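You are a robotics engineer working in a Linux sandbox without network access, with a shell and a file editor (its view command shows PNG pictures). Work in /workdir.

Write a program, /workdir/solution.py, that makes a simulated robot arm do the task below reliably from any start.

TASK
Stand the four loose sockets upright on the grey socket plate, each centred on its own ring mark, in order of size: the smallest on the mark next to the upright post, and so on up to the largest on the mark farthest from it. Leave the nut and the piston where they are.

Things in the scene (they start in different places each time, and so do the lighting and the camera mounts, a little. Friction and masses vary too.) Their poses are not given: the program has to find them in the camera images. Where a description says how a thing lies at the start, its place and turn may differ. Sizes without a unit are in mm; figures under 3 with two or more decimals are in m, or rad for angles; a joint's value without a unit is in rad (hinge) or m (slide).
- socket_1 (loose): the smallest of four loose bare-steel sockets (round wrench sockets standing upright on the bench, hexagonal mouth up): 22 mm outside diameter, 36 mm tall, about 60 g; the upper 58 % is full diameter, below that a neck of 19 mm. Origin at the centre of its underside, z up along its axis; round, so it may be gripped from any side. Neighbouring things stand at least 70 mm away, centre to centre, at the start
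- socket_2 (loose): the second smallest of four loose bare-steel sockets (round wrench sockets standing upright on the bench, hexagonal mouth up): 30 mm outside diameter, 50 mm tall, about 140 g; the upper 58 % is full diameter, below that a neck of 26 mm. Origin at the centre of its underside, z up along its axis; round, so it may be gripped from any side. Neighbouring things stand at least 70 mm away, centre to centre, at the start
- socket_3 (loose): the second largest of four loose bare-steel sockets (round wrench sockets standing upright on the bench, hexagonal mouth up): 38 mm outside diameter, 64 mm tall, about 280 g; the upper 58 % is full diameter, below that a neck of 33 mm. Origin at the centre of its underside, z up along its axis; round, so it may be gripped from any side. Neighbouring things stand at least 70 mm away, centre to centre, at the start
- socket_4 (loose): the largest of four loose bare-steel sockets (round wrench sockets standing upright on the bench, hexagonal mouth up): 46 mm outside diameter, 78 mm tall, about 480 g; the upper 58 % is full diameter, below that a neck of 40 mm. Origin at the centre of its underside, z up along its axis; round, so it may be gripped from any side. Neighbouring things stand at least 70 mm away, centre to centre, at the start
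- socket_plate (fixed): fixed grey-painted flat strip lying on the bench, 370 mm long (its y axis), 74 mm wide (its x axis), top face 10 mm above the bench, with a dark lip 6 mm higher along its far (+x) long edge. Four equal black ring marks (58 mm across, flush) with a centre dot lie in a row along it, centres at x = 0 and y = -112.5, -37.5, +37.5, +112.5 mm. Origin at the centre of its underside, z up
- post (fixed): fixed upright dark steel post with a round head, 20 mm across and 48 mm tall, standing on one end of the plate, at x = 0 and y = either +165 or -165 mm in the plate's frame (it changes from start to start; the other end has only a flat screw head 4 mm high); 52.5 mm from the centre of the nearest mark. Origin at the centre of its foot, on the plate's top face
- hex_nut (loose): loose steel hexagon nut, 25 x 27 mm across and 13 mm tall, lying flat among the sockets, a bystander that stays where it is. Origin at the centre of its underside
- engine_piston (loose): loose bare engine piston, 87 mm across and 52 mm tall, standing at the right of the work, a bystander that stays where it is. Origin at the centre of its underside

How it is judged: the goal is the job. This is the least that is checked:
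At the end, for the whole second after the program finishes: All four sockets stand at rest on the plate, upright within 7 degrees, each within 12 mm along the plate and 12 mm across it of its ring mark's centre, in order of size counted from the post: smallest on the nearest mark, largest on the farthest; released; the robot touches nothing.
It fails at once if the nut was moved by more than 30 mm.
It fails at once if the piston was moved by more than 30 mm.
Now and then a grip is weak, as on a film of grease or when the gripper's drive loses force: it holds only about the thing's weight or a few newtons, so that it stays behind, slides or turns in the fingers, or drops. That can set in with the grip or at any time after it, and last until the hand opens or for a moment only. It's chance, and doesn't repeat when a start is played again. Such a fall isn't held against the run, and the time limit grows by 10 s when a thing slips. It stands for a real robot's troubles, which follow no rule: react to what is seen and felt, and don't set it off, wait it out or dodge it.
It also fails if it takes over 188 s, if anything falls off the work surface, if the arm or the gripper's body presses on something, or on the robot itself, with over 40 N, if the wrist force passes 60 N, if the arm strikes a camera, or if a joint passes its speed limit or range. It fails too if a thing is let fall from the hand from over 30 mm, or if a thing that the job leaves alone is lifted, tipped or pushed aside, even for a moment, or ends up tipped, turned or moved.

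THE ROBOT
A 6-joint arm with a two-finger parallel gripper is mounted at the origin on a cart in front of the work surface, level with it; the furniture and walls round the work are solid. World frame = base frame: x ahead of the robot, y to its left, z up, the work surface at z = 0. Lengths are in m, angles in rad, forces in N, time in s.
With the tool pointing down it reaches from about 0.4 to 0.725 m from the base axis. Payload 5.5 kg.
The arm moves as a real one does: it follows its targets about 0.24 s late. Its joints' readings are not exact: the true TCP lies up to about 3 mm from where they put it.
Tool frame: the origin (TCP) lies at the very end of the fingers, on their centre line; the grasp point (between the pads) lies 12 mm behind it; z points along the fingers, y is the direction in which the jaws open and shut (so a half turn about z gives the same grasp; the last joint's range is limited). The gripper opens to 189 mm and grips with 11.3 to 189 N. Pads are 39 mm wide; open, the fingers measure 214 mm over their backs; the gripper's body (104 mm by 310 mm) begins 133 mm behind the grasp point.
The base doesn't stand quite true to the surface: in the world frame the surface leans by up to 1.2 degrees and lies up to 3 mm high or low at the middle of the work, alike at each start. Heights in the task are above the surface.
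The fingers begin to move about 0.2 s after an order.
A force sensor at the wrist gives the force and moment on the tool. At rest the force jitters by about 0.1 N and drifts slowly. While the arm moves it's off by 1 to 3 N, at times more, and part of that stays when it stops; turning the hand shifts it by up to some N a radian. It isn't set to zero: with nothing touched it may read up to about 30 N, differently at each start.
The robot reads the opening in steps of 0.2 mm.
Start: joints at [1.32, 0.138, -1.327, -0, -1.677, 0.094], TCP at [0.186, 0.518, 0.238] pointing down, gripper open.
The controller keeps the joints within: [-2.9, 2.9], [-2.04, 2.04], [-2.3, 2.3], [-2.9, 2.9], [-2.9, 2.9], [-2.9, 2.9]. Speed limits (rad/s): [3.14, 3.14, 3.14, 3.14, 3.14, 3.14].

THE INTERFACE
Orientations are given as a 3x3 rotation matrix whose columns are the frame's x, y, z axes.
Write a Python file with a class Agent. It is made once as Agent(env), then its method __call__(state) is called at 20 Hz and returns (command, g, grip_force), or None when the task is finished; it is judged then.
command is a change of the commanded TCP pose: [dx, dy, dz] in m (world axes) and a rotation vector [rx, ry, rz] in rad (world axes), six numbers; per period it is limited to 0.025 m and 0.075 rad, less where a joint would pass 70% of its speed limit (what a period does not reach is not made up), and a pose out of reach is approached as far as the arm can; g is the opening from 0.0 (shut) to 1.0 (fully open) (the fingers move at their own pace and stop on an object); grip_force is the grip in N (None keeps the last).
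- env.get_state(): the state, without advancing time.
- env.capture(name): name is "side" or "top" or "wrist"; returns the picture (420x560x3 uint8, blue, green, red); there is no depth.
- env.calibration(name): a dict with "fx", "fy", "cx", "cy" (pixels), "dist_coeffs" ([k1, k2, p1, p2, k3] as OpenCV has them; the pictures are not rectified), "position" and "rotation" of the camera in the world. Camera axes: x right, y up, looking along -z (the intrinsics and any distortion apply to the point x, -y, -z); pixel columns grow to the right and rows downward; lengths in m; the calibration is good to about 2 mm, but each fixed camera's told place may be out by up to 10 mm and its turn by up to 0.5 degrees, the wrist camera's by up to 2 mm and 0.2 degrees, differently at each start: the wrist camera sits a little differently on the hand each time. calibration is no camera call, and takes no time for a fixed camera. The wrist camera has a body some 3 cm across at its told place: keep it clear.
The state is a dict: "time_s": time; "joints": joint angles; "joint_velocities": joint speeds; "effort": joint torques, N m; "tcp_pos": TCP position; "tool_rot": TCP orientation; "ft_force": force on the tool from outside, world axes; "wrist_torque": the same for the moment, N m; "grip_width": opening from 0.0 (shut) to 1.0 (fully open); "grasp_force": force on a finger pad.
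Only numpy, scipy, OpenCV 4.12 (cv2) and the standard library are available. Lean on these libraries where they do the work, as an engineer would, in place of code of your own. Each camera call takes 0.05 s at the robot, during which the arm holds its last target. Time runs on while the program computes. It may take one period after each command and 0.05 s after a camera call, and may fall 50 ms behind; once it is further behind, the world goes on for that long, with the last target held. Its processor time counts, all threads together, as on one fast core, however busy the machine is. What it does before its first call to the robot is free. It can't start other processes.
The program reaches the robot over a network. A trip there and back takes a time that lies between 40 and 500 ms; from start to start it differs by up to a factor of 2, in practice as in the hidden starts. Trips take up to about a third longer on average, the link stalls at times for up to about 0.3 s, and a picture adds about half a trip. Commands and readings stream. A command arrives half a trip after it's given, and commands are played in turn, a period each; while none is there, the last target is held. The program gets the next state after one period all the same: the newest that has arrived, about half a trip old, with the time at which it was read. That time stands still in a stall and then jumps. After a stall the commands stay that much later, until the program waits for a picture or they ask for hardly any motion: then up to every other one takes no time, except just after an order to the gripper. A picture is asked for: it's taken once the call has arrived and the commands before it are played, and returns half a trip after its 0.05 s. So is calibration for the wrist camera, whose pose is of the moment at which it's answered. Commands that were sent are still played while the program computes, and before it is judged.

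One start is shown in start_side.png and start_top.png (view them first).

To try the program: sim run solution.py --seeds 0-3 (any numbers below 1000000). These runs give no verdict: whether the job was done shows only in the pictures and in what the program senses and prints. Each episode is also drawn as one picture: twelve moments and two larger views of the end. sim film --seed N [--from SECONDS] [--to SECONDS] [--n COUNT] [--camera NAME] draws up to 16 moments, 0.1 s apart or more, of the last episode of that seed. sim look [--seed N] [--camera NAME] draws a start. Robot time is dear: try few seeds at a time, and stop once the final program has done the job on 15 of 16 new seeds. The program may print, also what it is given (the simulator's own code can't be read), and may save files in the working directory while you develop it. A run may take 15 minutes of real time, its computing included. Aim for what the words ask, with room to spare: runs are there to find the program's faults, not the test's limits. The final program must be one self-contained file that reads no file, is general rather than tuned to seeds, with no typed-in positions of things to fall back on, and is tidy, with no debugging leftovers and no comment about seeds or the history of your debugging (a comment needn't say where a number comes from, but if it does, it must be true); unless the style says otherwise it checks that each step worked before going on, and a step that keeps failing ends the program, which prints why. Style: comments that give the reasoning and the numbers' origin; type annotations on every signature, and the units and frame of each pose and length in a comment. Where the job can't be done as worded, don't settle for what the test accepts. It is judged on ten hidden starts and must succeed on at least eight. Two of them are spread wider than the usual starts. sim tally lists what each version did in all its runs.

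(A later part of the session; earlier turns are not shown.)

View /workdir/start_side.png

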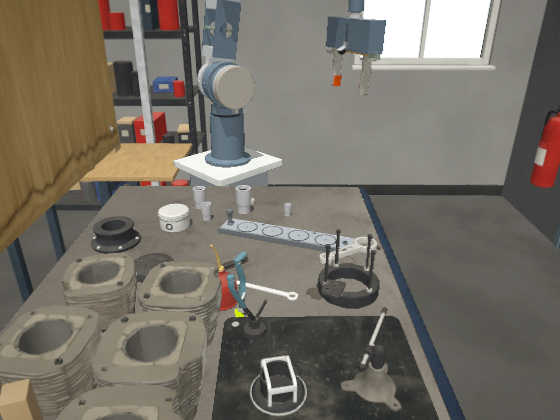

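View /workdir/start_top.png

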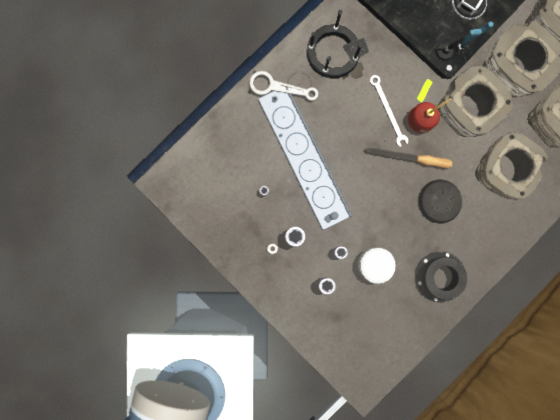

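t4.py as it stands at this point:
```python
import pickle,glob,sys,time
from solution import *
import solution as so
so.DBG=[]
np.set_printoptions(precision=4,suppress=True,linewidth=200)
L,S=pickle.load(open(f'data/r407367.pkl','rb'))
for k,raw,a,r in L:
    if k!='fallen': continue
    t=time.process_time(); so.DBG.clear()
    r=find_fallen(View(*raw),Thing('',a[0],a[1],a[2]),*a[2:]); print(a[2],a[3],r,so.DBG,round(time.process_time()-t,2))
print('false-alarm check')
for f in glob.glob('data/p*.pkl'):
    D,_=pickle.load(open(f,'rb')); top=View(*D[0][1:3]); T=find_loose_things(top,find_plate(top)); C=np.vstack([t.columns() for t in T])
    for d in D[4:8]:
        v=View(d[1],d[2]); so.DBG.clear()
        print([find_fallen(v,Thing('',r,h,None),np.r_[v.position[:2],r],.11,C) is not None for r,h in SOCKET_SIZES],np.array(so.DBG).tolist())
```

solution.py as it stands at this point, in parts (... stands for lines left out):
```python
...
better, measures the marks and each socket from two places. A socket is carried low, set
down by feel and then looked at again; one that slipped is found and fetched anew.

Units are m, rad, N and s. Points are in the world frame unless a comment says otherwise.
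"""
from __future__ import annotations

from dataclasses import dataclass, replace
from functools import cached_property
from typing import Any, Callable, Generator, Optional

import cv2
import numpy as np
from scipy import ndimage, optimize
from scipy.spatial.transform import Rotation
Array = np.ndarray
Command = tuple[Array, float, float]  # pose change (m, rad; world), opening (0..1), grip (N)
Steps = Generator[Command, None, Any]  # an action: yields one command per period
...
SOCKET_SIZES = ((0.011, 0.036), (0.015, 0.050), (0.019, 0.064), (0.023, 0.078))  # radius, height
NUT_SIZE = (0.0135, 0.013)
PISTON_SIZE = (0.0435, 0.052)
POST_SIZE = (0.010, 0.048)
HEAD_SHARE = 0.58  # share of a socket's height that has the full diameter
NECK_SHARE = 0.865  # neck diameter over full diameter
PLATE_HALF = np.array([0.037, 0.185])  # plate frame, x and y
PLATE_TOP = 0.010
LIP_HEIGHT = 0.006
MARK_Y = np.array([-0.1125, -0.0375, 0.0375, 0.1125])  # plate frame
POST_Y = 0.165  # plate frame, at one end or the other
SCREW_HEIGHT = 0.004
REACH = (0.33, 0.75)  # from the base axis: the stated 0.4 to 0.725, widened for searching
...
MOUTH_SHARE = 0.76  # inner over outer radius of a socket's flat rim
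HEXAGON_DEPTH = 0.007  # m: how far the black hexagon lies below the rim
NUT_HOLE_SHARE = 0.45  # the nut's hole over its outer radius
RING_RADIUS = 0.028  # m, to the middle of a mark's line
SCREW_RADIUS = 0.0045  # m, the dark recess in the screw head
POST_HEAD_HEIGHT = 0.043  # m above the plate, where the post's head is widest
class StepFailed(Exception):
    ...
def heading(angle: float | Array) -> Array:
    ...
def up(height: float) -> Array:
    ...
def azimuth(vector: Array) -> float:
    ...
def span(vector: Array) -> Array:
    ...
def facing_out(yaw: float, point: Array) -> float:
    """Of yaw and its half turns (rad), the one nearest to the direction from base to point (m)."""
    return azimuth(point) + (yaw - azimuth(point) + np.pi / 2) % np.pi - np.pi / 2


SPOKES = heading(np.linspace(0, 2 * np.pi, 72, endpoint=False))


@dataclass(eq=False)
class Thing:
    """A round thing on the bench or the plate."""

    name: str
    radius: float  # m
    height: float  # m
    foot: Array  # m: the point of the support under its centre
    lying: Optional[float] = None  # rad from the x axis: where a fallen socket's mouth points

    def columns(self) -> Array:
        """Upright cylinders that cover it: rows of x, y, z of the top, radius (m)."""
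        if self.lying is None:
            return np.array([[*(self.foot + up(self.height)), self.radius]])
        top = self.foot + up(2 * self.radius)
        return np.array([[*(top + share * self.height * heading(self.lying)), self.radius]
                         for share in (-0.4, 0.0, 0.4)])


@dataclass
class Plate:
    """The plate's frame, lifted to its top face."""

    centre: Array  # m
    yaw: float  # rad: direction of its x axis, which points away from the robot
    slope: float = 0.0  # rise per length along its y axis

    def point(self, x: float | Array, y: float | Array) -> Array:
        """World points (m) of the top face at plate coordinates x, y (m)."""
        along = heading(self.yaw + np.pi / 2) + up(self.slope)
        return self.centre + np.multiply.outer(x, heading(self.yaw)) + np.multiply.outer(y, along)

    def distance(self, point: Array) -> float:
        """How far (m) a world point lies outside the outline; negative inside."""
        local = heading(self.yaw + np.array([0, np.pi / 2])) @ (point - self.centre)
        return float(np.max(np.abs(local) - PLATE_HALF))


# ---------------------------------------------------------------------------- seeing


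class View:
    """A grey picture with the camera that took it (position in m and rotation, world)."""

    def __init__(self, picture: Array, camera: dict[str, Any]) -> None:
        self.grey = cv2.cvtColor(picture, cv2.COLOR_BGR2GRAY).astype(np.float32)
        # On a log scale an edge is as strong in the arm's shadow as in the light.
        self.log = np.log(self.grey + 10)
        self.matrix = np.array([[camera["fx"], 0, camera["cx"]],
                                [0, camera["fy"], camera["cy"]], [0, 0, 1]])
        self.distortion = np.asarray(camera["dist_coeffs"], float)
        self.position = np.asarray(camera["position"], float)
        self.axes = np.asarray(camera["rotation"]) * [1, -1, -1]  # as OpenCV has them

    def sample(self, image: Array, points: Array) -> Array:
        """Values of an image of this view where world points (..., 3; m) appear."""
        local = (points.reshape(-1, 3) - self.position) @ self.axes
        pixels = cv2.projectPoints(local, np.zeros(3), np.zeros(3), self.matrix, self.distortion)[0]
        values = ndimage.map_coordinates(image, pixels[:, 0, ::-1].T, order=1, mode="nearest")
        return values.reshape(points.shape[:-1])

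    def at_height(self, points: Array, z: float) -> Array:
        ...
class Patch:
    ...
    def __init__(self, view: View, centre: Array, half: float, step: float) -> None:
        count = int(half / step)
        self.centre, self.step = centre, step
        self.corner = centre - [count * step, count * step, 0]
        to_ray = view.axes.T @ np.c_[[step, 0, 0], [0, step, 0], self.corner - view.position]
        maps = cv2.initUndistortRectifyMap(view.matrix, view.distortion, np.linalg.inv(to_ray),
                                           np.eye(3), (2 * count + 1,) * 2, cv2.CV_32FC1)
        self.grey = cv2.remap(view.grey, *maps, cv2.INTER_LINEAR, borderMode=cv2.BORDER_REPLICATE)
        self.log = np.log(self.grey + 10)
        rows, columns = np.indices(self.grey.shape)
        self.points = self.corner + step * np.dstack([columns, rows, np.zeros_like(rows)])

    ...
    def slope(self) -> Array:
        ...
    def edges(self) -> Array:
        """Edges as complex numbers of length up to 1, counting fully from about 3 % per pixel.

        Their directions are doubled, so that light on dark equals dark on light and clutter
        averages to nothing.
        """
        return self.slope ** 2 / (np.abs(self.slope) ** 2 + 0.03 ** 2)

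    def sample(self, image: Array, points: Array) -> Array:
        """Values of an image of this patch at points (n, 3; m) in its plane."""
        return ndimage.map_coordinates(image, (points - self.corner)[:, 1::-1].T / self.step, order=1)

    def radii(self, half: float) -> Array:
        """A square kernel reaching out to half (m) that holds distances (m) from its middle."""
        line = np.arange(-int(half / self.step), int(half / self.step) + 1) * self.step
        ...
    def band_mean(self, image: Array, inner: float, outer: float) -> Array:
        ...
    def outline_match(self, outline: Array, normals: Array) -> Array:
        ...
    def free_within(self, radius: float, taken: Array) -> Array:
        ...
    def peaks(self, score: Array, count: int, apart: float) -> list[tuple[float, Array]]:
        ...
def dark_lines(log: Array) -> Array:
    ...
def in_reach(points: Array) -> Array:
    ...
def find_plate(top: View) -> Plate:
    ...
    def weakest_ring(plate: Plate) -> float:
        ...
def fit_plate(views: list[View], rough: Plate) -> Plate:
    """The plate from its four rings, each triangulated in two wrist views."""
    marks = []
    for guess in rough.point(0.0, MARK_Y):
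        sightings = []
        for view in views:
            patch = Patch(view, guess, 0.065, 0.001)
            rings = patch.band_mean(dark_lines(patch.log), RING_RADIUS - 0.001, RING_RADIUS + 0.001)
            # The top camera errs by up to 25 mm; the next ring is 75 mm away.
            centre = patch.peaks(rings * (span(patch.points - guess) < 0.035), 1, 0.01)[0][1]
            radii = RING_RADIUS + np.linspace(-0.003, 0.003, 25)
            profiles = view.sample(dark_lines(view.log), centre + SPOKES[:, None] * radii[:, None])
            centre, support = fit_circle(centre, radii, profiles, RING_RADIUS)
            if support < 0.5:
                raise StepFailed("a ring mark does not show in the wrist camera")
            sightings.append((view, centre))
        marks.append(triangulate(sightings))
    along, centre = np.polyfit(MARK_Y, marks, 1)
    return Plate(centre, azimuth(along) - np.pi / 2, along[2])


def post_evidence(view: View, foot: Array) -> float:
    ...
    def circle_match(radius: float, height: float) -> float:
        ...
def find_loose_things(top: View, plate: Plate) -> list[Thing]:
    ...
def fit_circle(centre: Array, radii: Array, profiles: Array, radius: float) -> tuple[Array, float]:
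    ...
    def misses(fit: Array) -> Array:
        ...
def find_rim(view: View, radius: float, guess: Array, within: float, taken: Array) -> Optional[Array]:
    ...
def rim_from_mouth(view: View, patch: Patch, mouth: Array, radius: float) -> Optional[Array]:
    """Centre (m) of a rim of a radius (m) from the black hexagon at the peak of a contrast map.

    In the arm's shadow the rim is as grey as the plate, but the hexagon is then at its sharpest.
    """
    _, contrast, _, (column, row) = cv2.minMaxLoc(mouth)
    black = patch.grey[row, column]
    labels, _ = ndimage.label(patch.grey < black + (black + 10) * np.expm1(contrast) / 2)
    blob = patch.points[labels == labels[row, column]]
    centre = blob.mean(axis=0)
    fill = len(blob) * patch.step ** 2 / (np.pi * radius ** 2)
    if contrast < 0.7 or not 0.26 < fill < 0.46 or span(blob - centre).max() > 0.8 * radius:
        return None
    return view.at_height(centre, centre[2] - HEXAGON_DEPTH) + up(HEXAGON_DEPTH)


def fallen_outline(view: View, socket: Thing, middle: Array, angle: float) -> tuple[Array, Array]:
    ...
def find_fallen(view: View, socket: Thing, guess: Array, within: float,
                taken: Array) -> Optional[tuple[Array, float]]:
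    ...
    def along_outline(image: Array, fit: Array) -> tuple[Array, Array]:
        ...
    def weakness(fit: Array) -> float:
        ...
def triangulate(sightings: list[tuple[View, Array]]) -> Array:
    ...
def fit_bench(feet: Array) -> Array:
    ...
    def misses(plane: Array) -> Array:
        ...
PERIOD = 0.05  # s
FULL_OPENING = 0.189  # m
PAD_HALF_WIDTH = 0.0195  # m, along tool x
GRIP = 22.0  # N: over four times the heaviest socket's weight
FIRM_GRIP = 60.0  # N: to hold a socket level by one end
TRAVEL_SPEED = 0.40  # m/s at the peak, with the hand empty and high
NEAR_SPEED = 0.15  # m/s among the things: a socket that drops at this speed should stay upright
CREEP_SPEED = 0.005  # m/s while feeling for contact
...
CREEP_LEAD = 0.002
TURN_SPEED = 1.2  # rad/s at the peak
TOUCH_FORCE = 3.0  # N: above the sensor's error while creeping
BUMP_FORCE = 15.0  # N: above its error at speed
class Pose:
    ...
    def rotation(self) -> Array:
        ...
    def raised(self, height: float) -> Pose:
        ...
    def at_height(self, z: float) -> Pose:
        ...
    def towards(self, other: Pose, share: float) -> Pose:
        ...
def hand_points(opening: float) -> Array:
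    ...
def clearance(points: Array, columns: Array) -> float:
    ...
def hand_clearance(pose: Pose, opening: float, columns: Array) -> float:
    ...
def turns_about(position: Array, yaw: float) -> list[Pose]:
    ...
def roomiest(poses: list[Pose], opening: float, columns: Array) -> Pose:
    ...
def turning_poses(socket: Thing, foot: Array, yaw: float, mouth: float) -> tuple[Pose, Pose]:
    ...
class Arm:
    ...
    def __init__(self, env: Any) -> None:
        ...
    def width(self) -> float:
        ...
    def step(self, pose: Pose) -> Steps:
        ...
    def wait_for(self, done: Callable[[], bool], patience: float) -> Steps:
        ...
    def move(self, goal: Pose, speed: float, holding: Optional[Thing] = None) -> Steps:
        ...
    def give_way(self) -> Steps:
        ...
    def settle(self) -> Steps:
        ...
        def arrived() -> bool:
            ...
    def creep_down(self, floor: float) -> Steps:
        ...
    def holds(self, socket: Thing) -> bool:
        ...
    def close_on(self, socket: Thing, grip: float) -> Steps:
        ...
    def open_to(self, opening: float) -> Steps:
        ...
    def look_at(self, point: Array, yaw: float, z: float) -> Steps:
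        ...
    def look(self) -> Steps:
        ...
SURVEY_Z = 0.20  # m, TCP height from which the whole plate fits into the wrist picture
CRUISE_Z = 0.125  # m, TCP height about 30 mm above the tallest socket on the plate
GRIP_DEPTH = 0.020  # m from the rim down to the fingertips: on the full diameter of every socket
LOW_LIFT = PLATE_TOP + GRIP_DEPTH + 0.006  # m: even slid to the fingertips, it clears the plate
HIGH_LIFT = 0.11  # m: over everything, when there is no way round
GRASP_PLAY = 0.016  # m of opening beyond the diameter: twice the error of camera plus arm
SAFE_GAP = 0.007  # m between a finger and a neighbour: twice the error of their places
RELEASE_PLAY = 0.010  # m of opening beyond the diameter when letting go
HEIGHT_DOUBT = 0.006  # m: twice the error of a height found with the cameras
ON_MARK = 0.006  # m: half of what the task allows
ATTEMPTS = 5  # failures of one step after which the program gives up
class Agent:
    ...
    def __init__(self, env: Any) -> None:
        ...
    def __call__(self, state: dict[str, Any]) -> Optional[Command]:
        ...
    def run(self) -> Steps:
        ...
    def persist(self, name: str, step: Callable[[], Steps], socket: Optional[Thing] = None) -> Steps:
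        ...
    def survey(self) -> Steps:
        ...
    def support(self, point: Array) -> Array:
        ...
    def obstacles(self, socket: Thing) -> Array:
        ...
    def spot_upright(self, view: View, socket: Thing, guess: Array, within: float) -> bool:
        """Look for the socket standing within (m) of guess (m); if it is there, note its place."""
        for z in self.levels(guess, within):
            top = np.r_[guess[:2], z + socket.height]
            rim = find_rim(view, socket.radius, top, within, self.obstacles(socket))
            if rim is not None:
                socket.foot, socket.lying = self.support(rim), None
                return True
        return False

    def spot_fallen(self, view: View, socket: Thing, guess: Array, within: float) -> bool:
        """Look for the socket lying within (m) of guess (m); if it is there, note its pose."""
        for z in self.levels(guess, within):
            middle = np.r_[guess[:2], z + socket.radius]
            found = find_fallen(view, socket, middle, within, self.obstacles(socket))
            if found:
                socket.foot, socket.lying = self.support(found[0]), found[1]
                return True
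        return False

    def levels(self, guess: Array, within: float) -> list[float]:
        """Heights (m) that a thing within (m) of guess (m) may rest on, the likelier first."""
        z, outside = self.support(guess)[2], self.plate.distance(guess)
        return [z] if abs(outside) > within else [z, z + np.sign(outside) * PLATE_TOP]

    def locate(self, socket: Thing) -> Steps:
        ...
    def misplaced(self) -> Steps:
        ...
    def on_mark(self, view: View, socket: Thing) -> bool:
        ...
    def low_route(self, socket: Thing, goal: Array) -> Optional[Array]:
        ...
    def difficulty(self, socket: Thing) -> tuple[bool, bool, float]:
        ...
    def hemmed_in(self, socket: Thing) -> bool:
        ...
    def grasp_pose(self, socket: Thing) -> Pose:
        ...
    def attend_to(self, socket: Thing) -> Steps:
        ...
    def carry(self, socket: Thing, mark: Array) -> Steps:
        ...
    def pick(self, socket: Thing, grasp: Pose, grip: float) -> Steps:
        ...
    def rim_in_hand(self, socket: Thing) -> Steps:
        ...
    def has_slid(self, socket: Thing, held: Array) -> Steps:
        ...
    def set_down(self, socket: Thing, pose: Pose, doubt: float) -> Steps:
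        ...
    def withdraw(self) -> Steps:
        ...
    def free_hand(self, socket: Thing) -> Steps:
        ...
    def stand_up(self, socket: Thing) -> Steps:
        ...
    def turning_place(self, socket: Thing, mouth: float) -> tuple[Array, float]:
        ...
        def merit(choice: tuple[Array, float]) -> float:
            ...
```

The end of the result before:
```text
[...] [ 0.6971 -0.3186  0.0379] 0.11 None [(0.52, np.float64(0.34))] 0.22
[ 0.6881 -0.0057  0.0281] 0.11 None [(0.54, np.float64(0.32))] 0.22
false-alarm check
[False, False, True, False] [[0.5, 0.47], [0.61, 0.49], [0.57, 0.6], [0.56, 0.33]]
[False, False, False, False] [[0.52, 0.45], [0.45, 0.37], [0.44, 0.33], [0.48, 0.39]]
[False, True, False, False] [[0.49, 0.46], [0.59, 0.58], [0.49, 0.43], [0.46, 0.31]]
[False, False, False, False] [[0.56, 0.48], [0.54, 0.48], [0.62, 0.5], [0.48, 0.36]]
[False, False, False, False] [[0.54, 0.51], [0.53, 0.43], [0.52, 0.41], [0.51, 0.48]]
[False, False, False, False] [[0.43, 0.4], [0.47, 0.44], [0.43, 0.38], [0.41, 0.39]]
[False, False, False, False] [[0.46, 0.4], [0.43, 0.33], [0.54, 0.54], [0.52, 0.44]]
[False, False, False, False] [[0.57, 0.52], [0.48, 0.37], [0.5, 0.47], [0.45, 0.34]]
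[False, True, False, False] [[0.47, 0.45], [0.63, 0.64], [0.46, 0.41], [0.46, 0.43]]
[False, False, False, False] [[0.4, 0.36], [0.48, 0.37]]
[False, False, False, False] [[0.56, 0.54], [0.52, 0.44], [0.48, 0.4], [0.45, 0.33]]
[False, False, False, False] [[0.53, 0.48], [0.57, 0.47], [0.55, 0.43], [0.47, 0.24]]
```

```bash
cd /workdir; cat > t5.py <<'E'
import pickle
from solution import *
L,S=pickle.load(open(f'data/r407367.pkl','rb'))
F=[l for l in L if l[0]=='fallen'];T=[]
for k,raw,a,r in [F[i] for i in(0,1,2,5)]:
    v=View(*raw);m=np.array([.4955,-.117,.0245]);P=Patch(v,m,.06,.0003);im=cv2.cvtColor(P.grey.astype('u1'),8)
    for q in (fallen_outline(v,Thing('',a[0],a[1],m),m,1.77)[0]-P.corner)/P.step: cv2.circle(im,(round(q[0]),round(q[1])),1,(0,0,255),-1)
    T.append(im)
cv2.imwrite('m.png',np.hstack(T))
E
python3 t5.py
```

View /workdir/m.png

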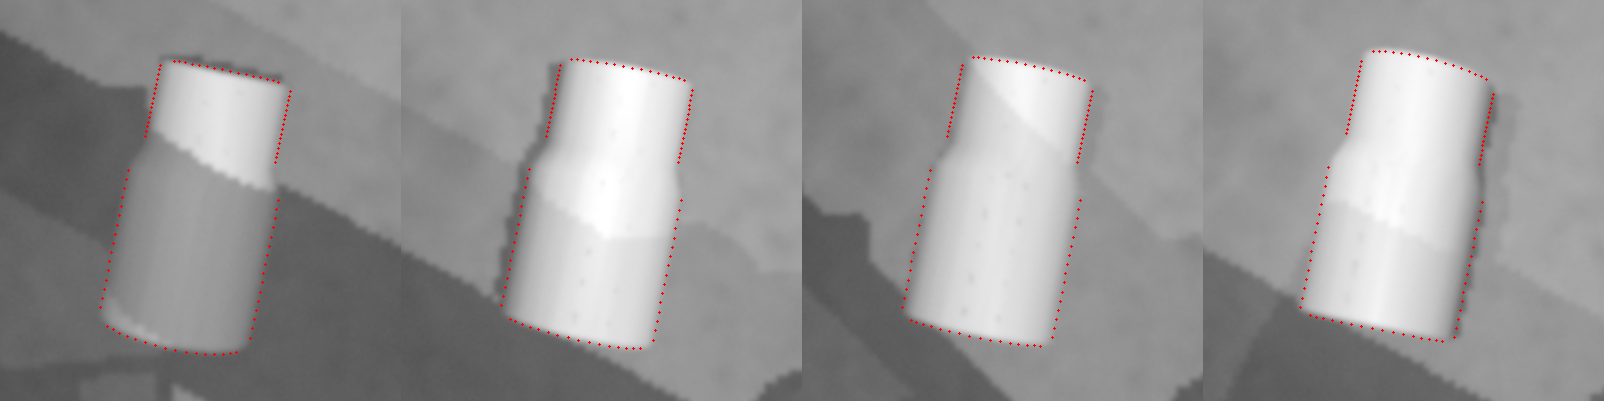

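```bash
cd /workdir; cat > t6.py <<'E'
import pickle,glob
from solution import *
L,S=pickle.load(open(f'data/r407367.pkl','rb'))
F=[l[1][0] for l in L if l[0]=='fallen'];I=[F[0],F[2],F[3]]+[pickle.load(open(f,'rb'))[0][4][1] for f in glob.glob('data/p*.pkl')]
T=[]
for p in I:
    l=np.log(cv2.GaussianBlur(p.astype('f4'),(0,0),1)+10);t=l[...,0]-l[...,2];T.append(np.clip((t-np.percentile(t[:340],30))*700+80,0,255))
cv2.imwrite('m.png',np.vstack([np.hstack(T[:3]),np.hstack(T[3:])]).astype('u1'))
E
python3 t6.py
```

View /workdir/m.png

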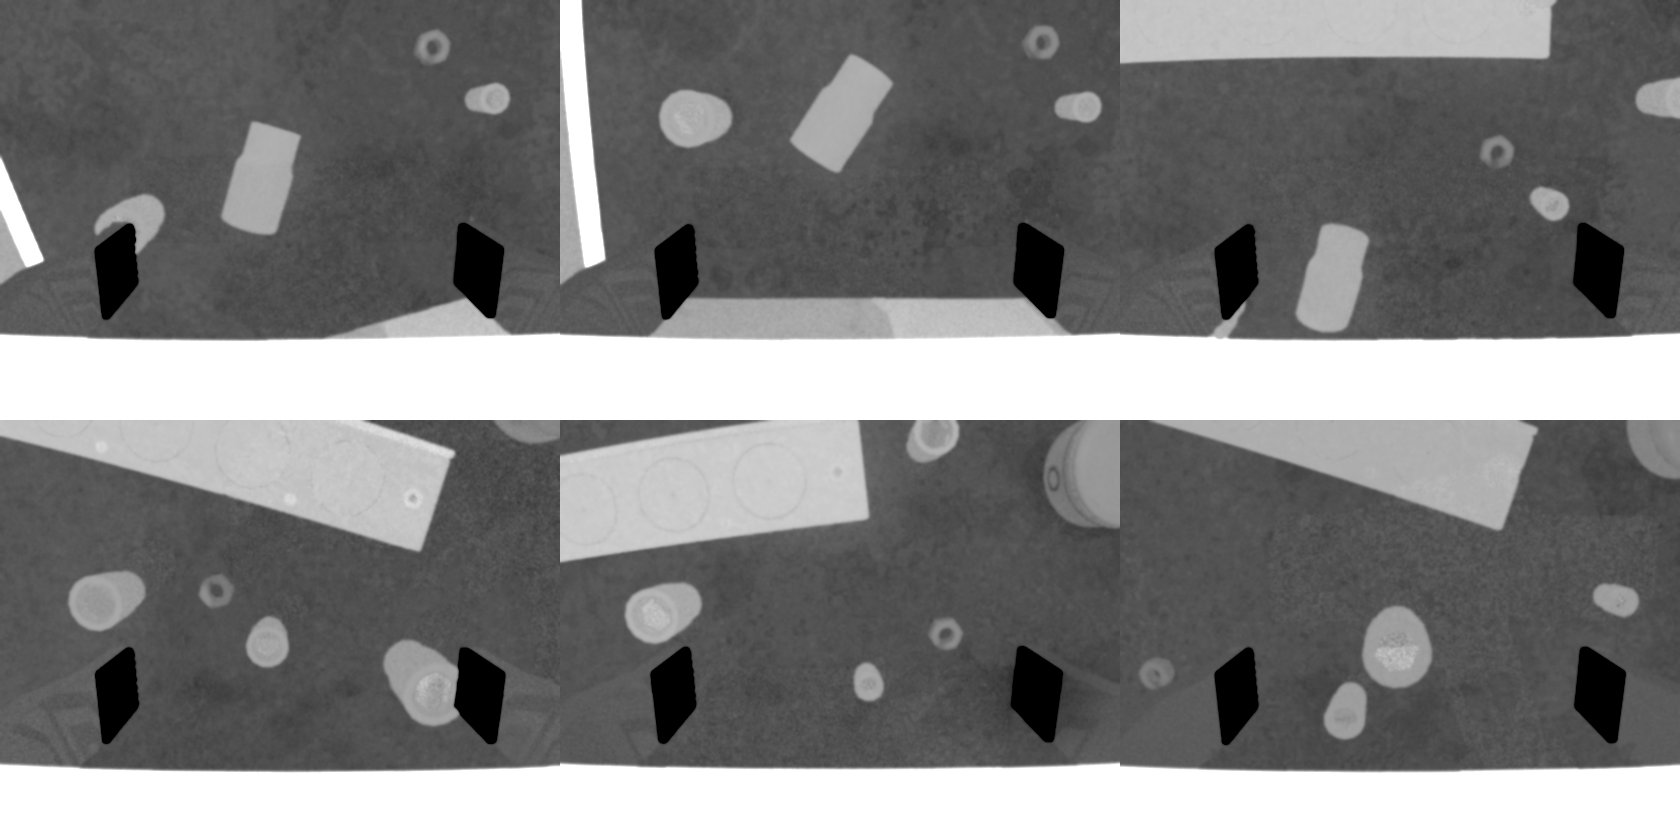

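```bash
cd /workdir; python3 - <<'E'
s=open('solution.py').read()
def rep(a,b):
    global s
    assert a in s,a
    s=s.replace(a,b)
def between(a,b,new):
    global s
    i=s.index(a); j=s.index(b,i); s=s[:i]+new+s[j:]
rep('"""A grey picture with','"""A picture with')
rep("        self.grey = cv2.cvtColor(picture","        self.picture = picture\n        self.grey = cv2.cvtColor(picture")
rep('''        # On a log scale an edge is as strong in the arm's shadow as in the light.
        self.log = np.log(self.grey + 10)
''','')
rep("        self.log = np.log(self.grey + 10)\n","        self.log = log_scale(self.grey)\n")
rep("dark_lines(view.log)","lines")
rep("            profiles = view.sample(lines,","            lines = dark_lines(log_scale(view.grey))\n            profiles = view.sample(lines,")
rep("class View:",'''def log_scale(grey: Array) -> Array:
    """Brightness such that an edge is as strong in shadow as in light; the offset tames noise."""
    return np.log(grey + 10)


class View:''')
rep('''    black = patch.grey[row, column]
    labels, _ = ndimage.label(patch.grey < black + (black + 10) * np.expm1(contrast) / 2)
''','''    halfway = patch.log[row, column] + np.log((1 + np.exp(contrast)) / 2)  # from black to the rim
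    labels, _ = ndimage.label(patch.log < halfway)
''')
rep('''    def sample(self, image: Array, points: Array) -> Array:
        """Values of an image of this view''','''    def by_colour(self) -> View:
        """The view with blue over red as its grey: steel stands out from the bench, shadows vanish."""
        log = log_scale(cv2.GaussianBlur(self.picture.astype(np.float32), (0, 0), 0.8))
        view = copy.copy(self)
        view.grey = 100 * np.exp(3 * (log[..., 0] - log[..., 2]))  # cubed, for a like contrast
        return view

    def sample(self, image: Array, points: Array) -> Array:
        """Values of an image of this view''')
rep("from dataclasses","import copy\nfrom dataclasses")
between("        for z in self.levels(guess, within):\n            middle","    def levels",'''        # Colour is the surer cue, but not on the plate, which is as blue as the steel.
        for cue in (view.by_colour(), view):
            for z in self.levels(guess, within):
                middle = np.r_[guess[:2], z + socket.radius]
                found = find_fallen(cue, socket, middle, within, self.obstacles(socket))
                if found and (cue is not view or self.plate.distance(found[0]) < socket.height / 2):
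                    socket.foot, socket.lying = self.support(found[0]), found[1]
                    return True
        return False

''')
open('solution.py','w').write(s)
E
sed -i 's/View(\*raw),/View(*raw).by_colour(),/; s/v=View(d\[1\],d\[2\]);/v=View(d[1],d[2]).by_colour();/' t4.py; python3 t4.py; sed -i '/DBG.append/d' solution.py
(cat solution.py dbg.py topple.py; echo "WHICH=[3,1,2]") > test.py; sim run test.py --seeds 4
```

```text
[ 0.505  -0.169   0.0246] 0.11 (array([ 0.4955, -0.1175,  0.0246]), 1.7757355798500614) [(0.87, np.float64(0.86))] 0.25
[ 0.4414 -0.138   0.0235] 0.11 (array([ 0.4958, -0.1172,  0.0235]), 1.7747175399214874) [(0.9, np.float64(0.84))] 0.23
[ 0.4966 -0.118   0.0245] 0.01 (array([ 0.496 , -0.1173,  0.0245]), 1.7756558070393587) [(0.9, np.float64(0.86))] 0.14
[ 0.5075 -0.2614  0.0246] 0.11 None [(0.45, np.float64(0.4))] 0.24
[ 0.5075 -0.2614  0.0346] 0.11 None [(0.46, np.float64(0.38))] 0.24
[ 0.5647 -0.0719  0.0258] 0.11 (array([ 0.4956, -0.1174,  0.0258]), 1.7769911090277055) [(0.89, np.float64(0.84))] 0.22
[ 0.6309 -0.1952  0.0268] 0.11 None [] 0.19
[ 0.6309 -0.1952  0.0368] 0.11 None [(0.4, np.float64(0.31))] 0.22
[ 0.318  -0.2042  0.0212] 0.11 None [] 0.19
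[ 0.3842 -0.3276  0.0223] 0.11 None [(0.45, np.float64(0.44))] 0.23
[ 0.3842 -0.3276  0.0323] 0.11 None [(0.46, np.float64(0.43))] 0.23
[ 0.5737 -0.3848  0.0256] 0.11 None [(0.45, np.float64(0.4))] 0.24
[ 0.5737 -0.3848  0.0356] 0.11 None [(0.44, np.float64(0.4))] 0.22
[ 0.6971 -0.3186  0.0279] 0.11 None [] 0.19
[ 0.6971 -0.3186  0.0379] 0.11 None [] 0.19
[ 0.6881 -0.0057  0.0281] 0.11 None [] 0.19
false-alarm check
[False, False, False, False] [[0.43, 0.43], [0.47, 0.44], [0.47, 0.44], [0.55, 0.4]]
[False, False, False, False] []
[False, False, False, False] [[0.44, 0.43], [0.52, 0.47], [0.44, 0.4], [0.42, 0.41]]
[False, False, False, False] []
[False, False, False, False] [[0.43, 0.41], [0.45, 0.43], [0.46, 0.42], [0.51, 0.42]]
[False, False, False, False] [[0.42, 0.38]]
[False, False, False, False] [[0.4, 0.33]]
[False, False, False, False] [[0.44, 0.43], [0.44, 0.43], [0.45, 0.43], [0.5, 0.39]]
[False, False, False, False] [[0.43, 0.42], [0.46, 0.43], [0.45, 0.41], [0.48, 0.38]]
[False, False, False, False] []
[False, False, False, False] [[0.45, 0.36]]
[False, False, False, False] []
seed 4: stopped at 15.41 s: the program stopped with an error, or used up its computing time (15.41 s, 0.53 s of it while the program computed)
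  peaks (forces smoothed over 0.04 s; joint_speed as a share of its limit): {'wrist_N': 3.04, 'joint_speed': 0.29}
  printed:
    Traceback (most recent call last):
      File "/workdir/test.py", line 1072, in __call__
        s.S.append(st); r=super().__call__(st)
                          ~~~~~~~~~~~~~~~~^^^^
      File "/workdir/test.py", line 713, in __call__
        return next(self.steps, None)
      File "/workdir/test.py", line 1089, in run
        g=s.grasp_pose(so); yield from s.pick(so,g)
                                       ~~~~~~^^^^^^
    TypeError: Agent.pick() missing 1 required positional argument: 'grip'
seed 4 drawn, picture: /workdir/pics/film_10_4.png
1 run
```

```bash
cd /workdir; sed -i 's/s.pick(so,g)/s.pick(so,g,GRIP); s.pending=[so]/; s/s.place(so)/s.attend_to(so)/' topple.py
(cat solution.py dbg.py topple.py; echo "WHICH=[3,1,2]") > test.py; sim run test.py --seeds 3-4
```

```text
seed 3: stopped at 198.01 s: out of time (198.01 s, 16.66 s of it while the program computed)
  peaks (forces smoothed over 0.04 s; joint_speed as a share of its limit): {'wrist_N': 30.06, 'joint_speed': 0.53}
  printed:
    26.425 toppled socket 4 [ 0.4677 -0.2722  0.0034] -1.9931042470874782
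      fallen (array([ 0.4886, -0.2218,  0.0264]), 1.1206215689571477)
      fallen (array([ 0.4884, -0.222 ,  0.0269]), 1.1211863216225209)
      47.7 touch at 0.8 mm
      53.3 touch at -5.8 mm
      61.6 touch at -3.5 mm
      72.3 socket 4 in hand [1.2 0.3] 45.7 22.0 z 0.061
      74.2 socket 4 in hand [1.2 0.3] 45.7 22.0 z 0.097
      77.0 socket 4 in hand [1.2 0.3] 45.7 22.0 z 0.097
      80.4 touch at 0.6 mm
    83.8917 placed
    97.475 toppled socket 2 [ 0.4677 -0.2722  0.0034] -1.9931042470874782
      fallen None
      fallen None
      fallen (array([ 0.5111, -0.3722,  0.0184]), 5.448152382811985)
      fallen None
      fallen None
      fallen None
      fallen None
      fallen None
      fallen None
      116.8 socket 2 in hand [1.4 0.3] 29.6 22.0 z 0.034
      118.8 socket 2 in hand [1.4 0.3] 29.6 22.0 z 0.07
      122.6 socket 2 in hand [1.5 0.3] 29.6 22.0 z 0.072
      126.1 touch at -0.2 mm
    129.9 s, socket 2: it does not stand on its mark.
      fallen None
      fallen None
      fallen None
      fallen None
      fallen None
      fallen None
      fallen None
      fallen None
      fallen None
      fallen None
      fallen (array([ 0.6095, -0.3136,  0.0203]), 5.553383204691118)
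      fallen None
      fallen None
      fallen None
      fallen None
      fallen None
      fallen None
      fallen None
      fallen None
      fallen None
      fallen None
      fallen None
      fallen None
      fallen None
      fallen None
      fallen None
      fallen None
      fallen None
      fallen None
      fallen None
      fallen None
      fallen None
      fallen None
      fallen None
      fallen None
      fallen None
      fallen None
      fallen None
      fallen None
      fallen (array([ 0.4286, -0.4245,  0.0159]), 2.243616587331897)
      fallen None
      fallen None
      fallen None
      fallen None
      fallen None
      fallen None
    180.2 s, socket 2: it is nowhere to be seen.
    id 408633 bench [ 0.0187  0.0027 -0.0046] err mm [250.9, 208.4, 182.8, 1.2]
      fallen None
      fallen None
      fallen None
      fallen None
      fallen None
      fallen None
      fallen (array([ 0.4285, -0.4244,  0.0159]), 2.24081140488582)
    id 408633 bench [ 0.0187  0.0027 -0.0046] err mm [250.9, 208.4, 182.8, 1.2]
      fallen None
      fallen None
    id 408633 bench [ 0.0187  0.0027 -0.0046] err mm [250.9, 208.4, 182.8, 1.2]
      fallen None
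      fallen None
      fallen None
      fallen None
      fallen None
      fallen None
      fallen None
      fallen None
    id 408633 bench [ 0.0187  0.0027 -0.0046] err mm [250.9, 208.4, 182.8, 1.2]
seed 4: ran (196.26 s, 2.49 s of it while the program computed)
  peaks (forces smoothed over 0.04 s; joint_speed as a share of its limit): {'wrist_N': 35.28, 'joint_speed': 0.6}
  printed:
    24.275 toppled socket 4 [ 0.505  -0.169   0.0016] -1.370166312194735
      fallen (array([ 0.4955, -0.1176,  0.0246]), 1.7748064205886422)
      fallen (array([ 0.4959, -0.1175,  0.0245]), 1.7766612853853534)
      39.7 touch at 0.5 mm
      45.0 touch at -5.8 mm
      52.1 touch at 0.6 mm
      63.1 socket 4 in hand [0.6 0.5] 45.7 22.0 z 0.059
      64.9 socket 4 in hand [0.6 0.5] 45.7 22.0 z 0.095
      68.9 socket 4 in hand [0.6 0.5] 45.7 22.0 z 0.099
      72.7 touch at -1.6 mm
    76.075 placed
    89.1 toppled socket 2 [ 0.331  -0.371  -0.0018] -1.889491905955228
      fallen (array([ 0.3443, -0.3353,  0.0132]), 1.2638043493914586)
      fallen (array([ 0.3446, -0.3354,  0.0135]), 1.2594520356032517)
      102.9 touch at 0.4 mm
      108.2 touch at -5.8 mm
      113.8 touch at 5.0 mm
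      123.7 socket 2 in hand [0.  0.6] 29.6 22.0 z 0.028
      125.6 socket 2 in hand [0.  0.6] 29.6 22.0 z 0.064
      129.5 socket 2 in hand [0.  0.6] 29.6 22.0 z 0.069
      133.1 touch at -1.8 mm
    136.6 placed
    148.3917 toppled socket 3 [ 0.5676 -0.0404  0.0029] -1.11824411174143
      fallen (array([ 0.5875, -0.0805,  0.0219]), 5.16989289332755)
      fallen (array([ 0.5877, -0.0806,  0.0222]), 5.169884247095407)
      161.2 touch at 0.7 mm
      166.5 touch at -5.7 mm
      173.3 touch at -0.4 mm
    id 407367 bench [ 0.0182  0.0009 -0.0074] err mm [168.9, 1.4, 230.6, 0.7]
      182.2 socket 3 in hand [0.8 0.5] 37.7 22.0 z 0.047
      184.1 socket 3 in hand [0.8 0.5] 37.7 22.0 z 0.083
    id 407367 bench [ 0.0182  0.0009 -0.0074] err mm [168.9, 1.4, 230.6, 0.7]
      187.8 socket 3 in hand [0.9 0.5] 37.7 22.0 z 0.084
    id 407367 bench [ 0.0182  0.0009 -0.0074] err mm [168.9, 1.4, 0.0, 0.7]
    id 407367 bench [ 0.0182  0.0009 -0.0074] err mm [168.9, 1.4, 0.0, 0.7]
      191.2 touch at -0.3 mm
    id 407367 bench [ 0.0182  0.0009 -0.0074] err mm [168.9, 1.4, 0.0, 0.7]
    194.675 placed
    id 407367 bench [ 0.0182  0.0009 -0.0074] err mm [168.9, 1.4, 1.1, 0.7]
seed 3 drawn, picture: /workdir/pics/film_12_3.png
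seed 4 drawn, picture: /workdir/pics/film_12_4.png
2 run
```

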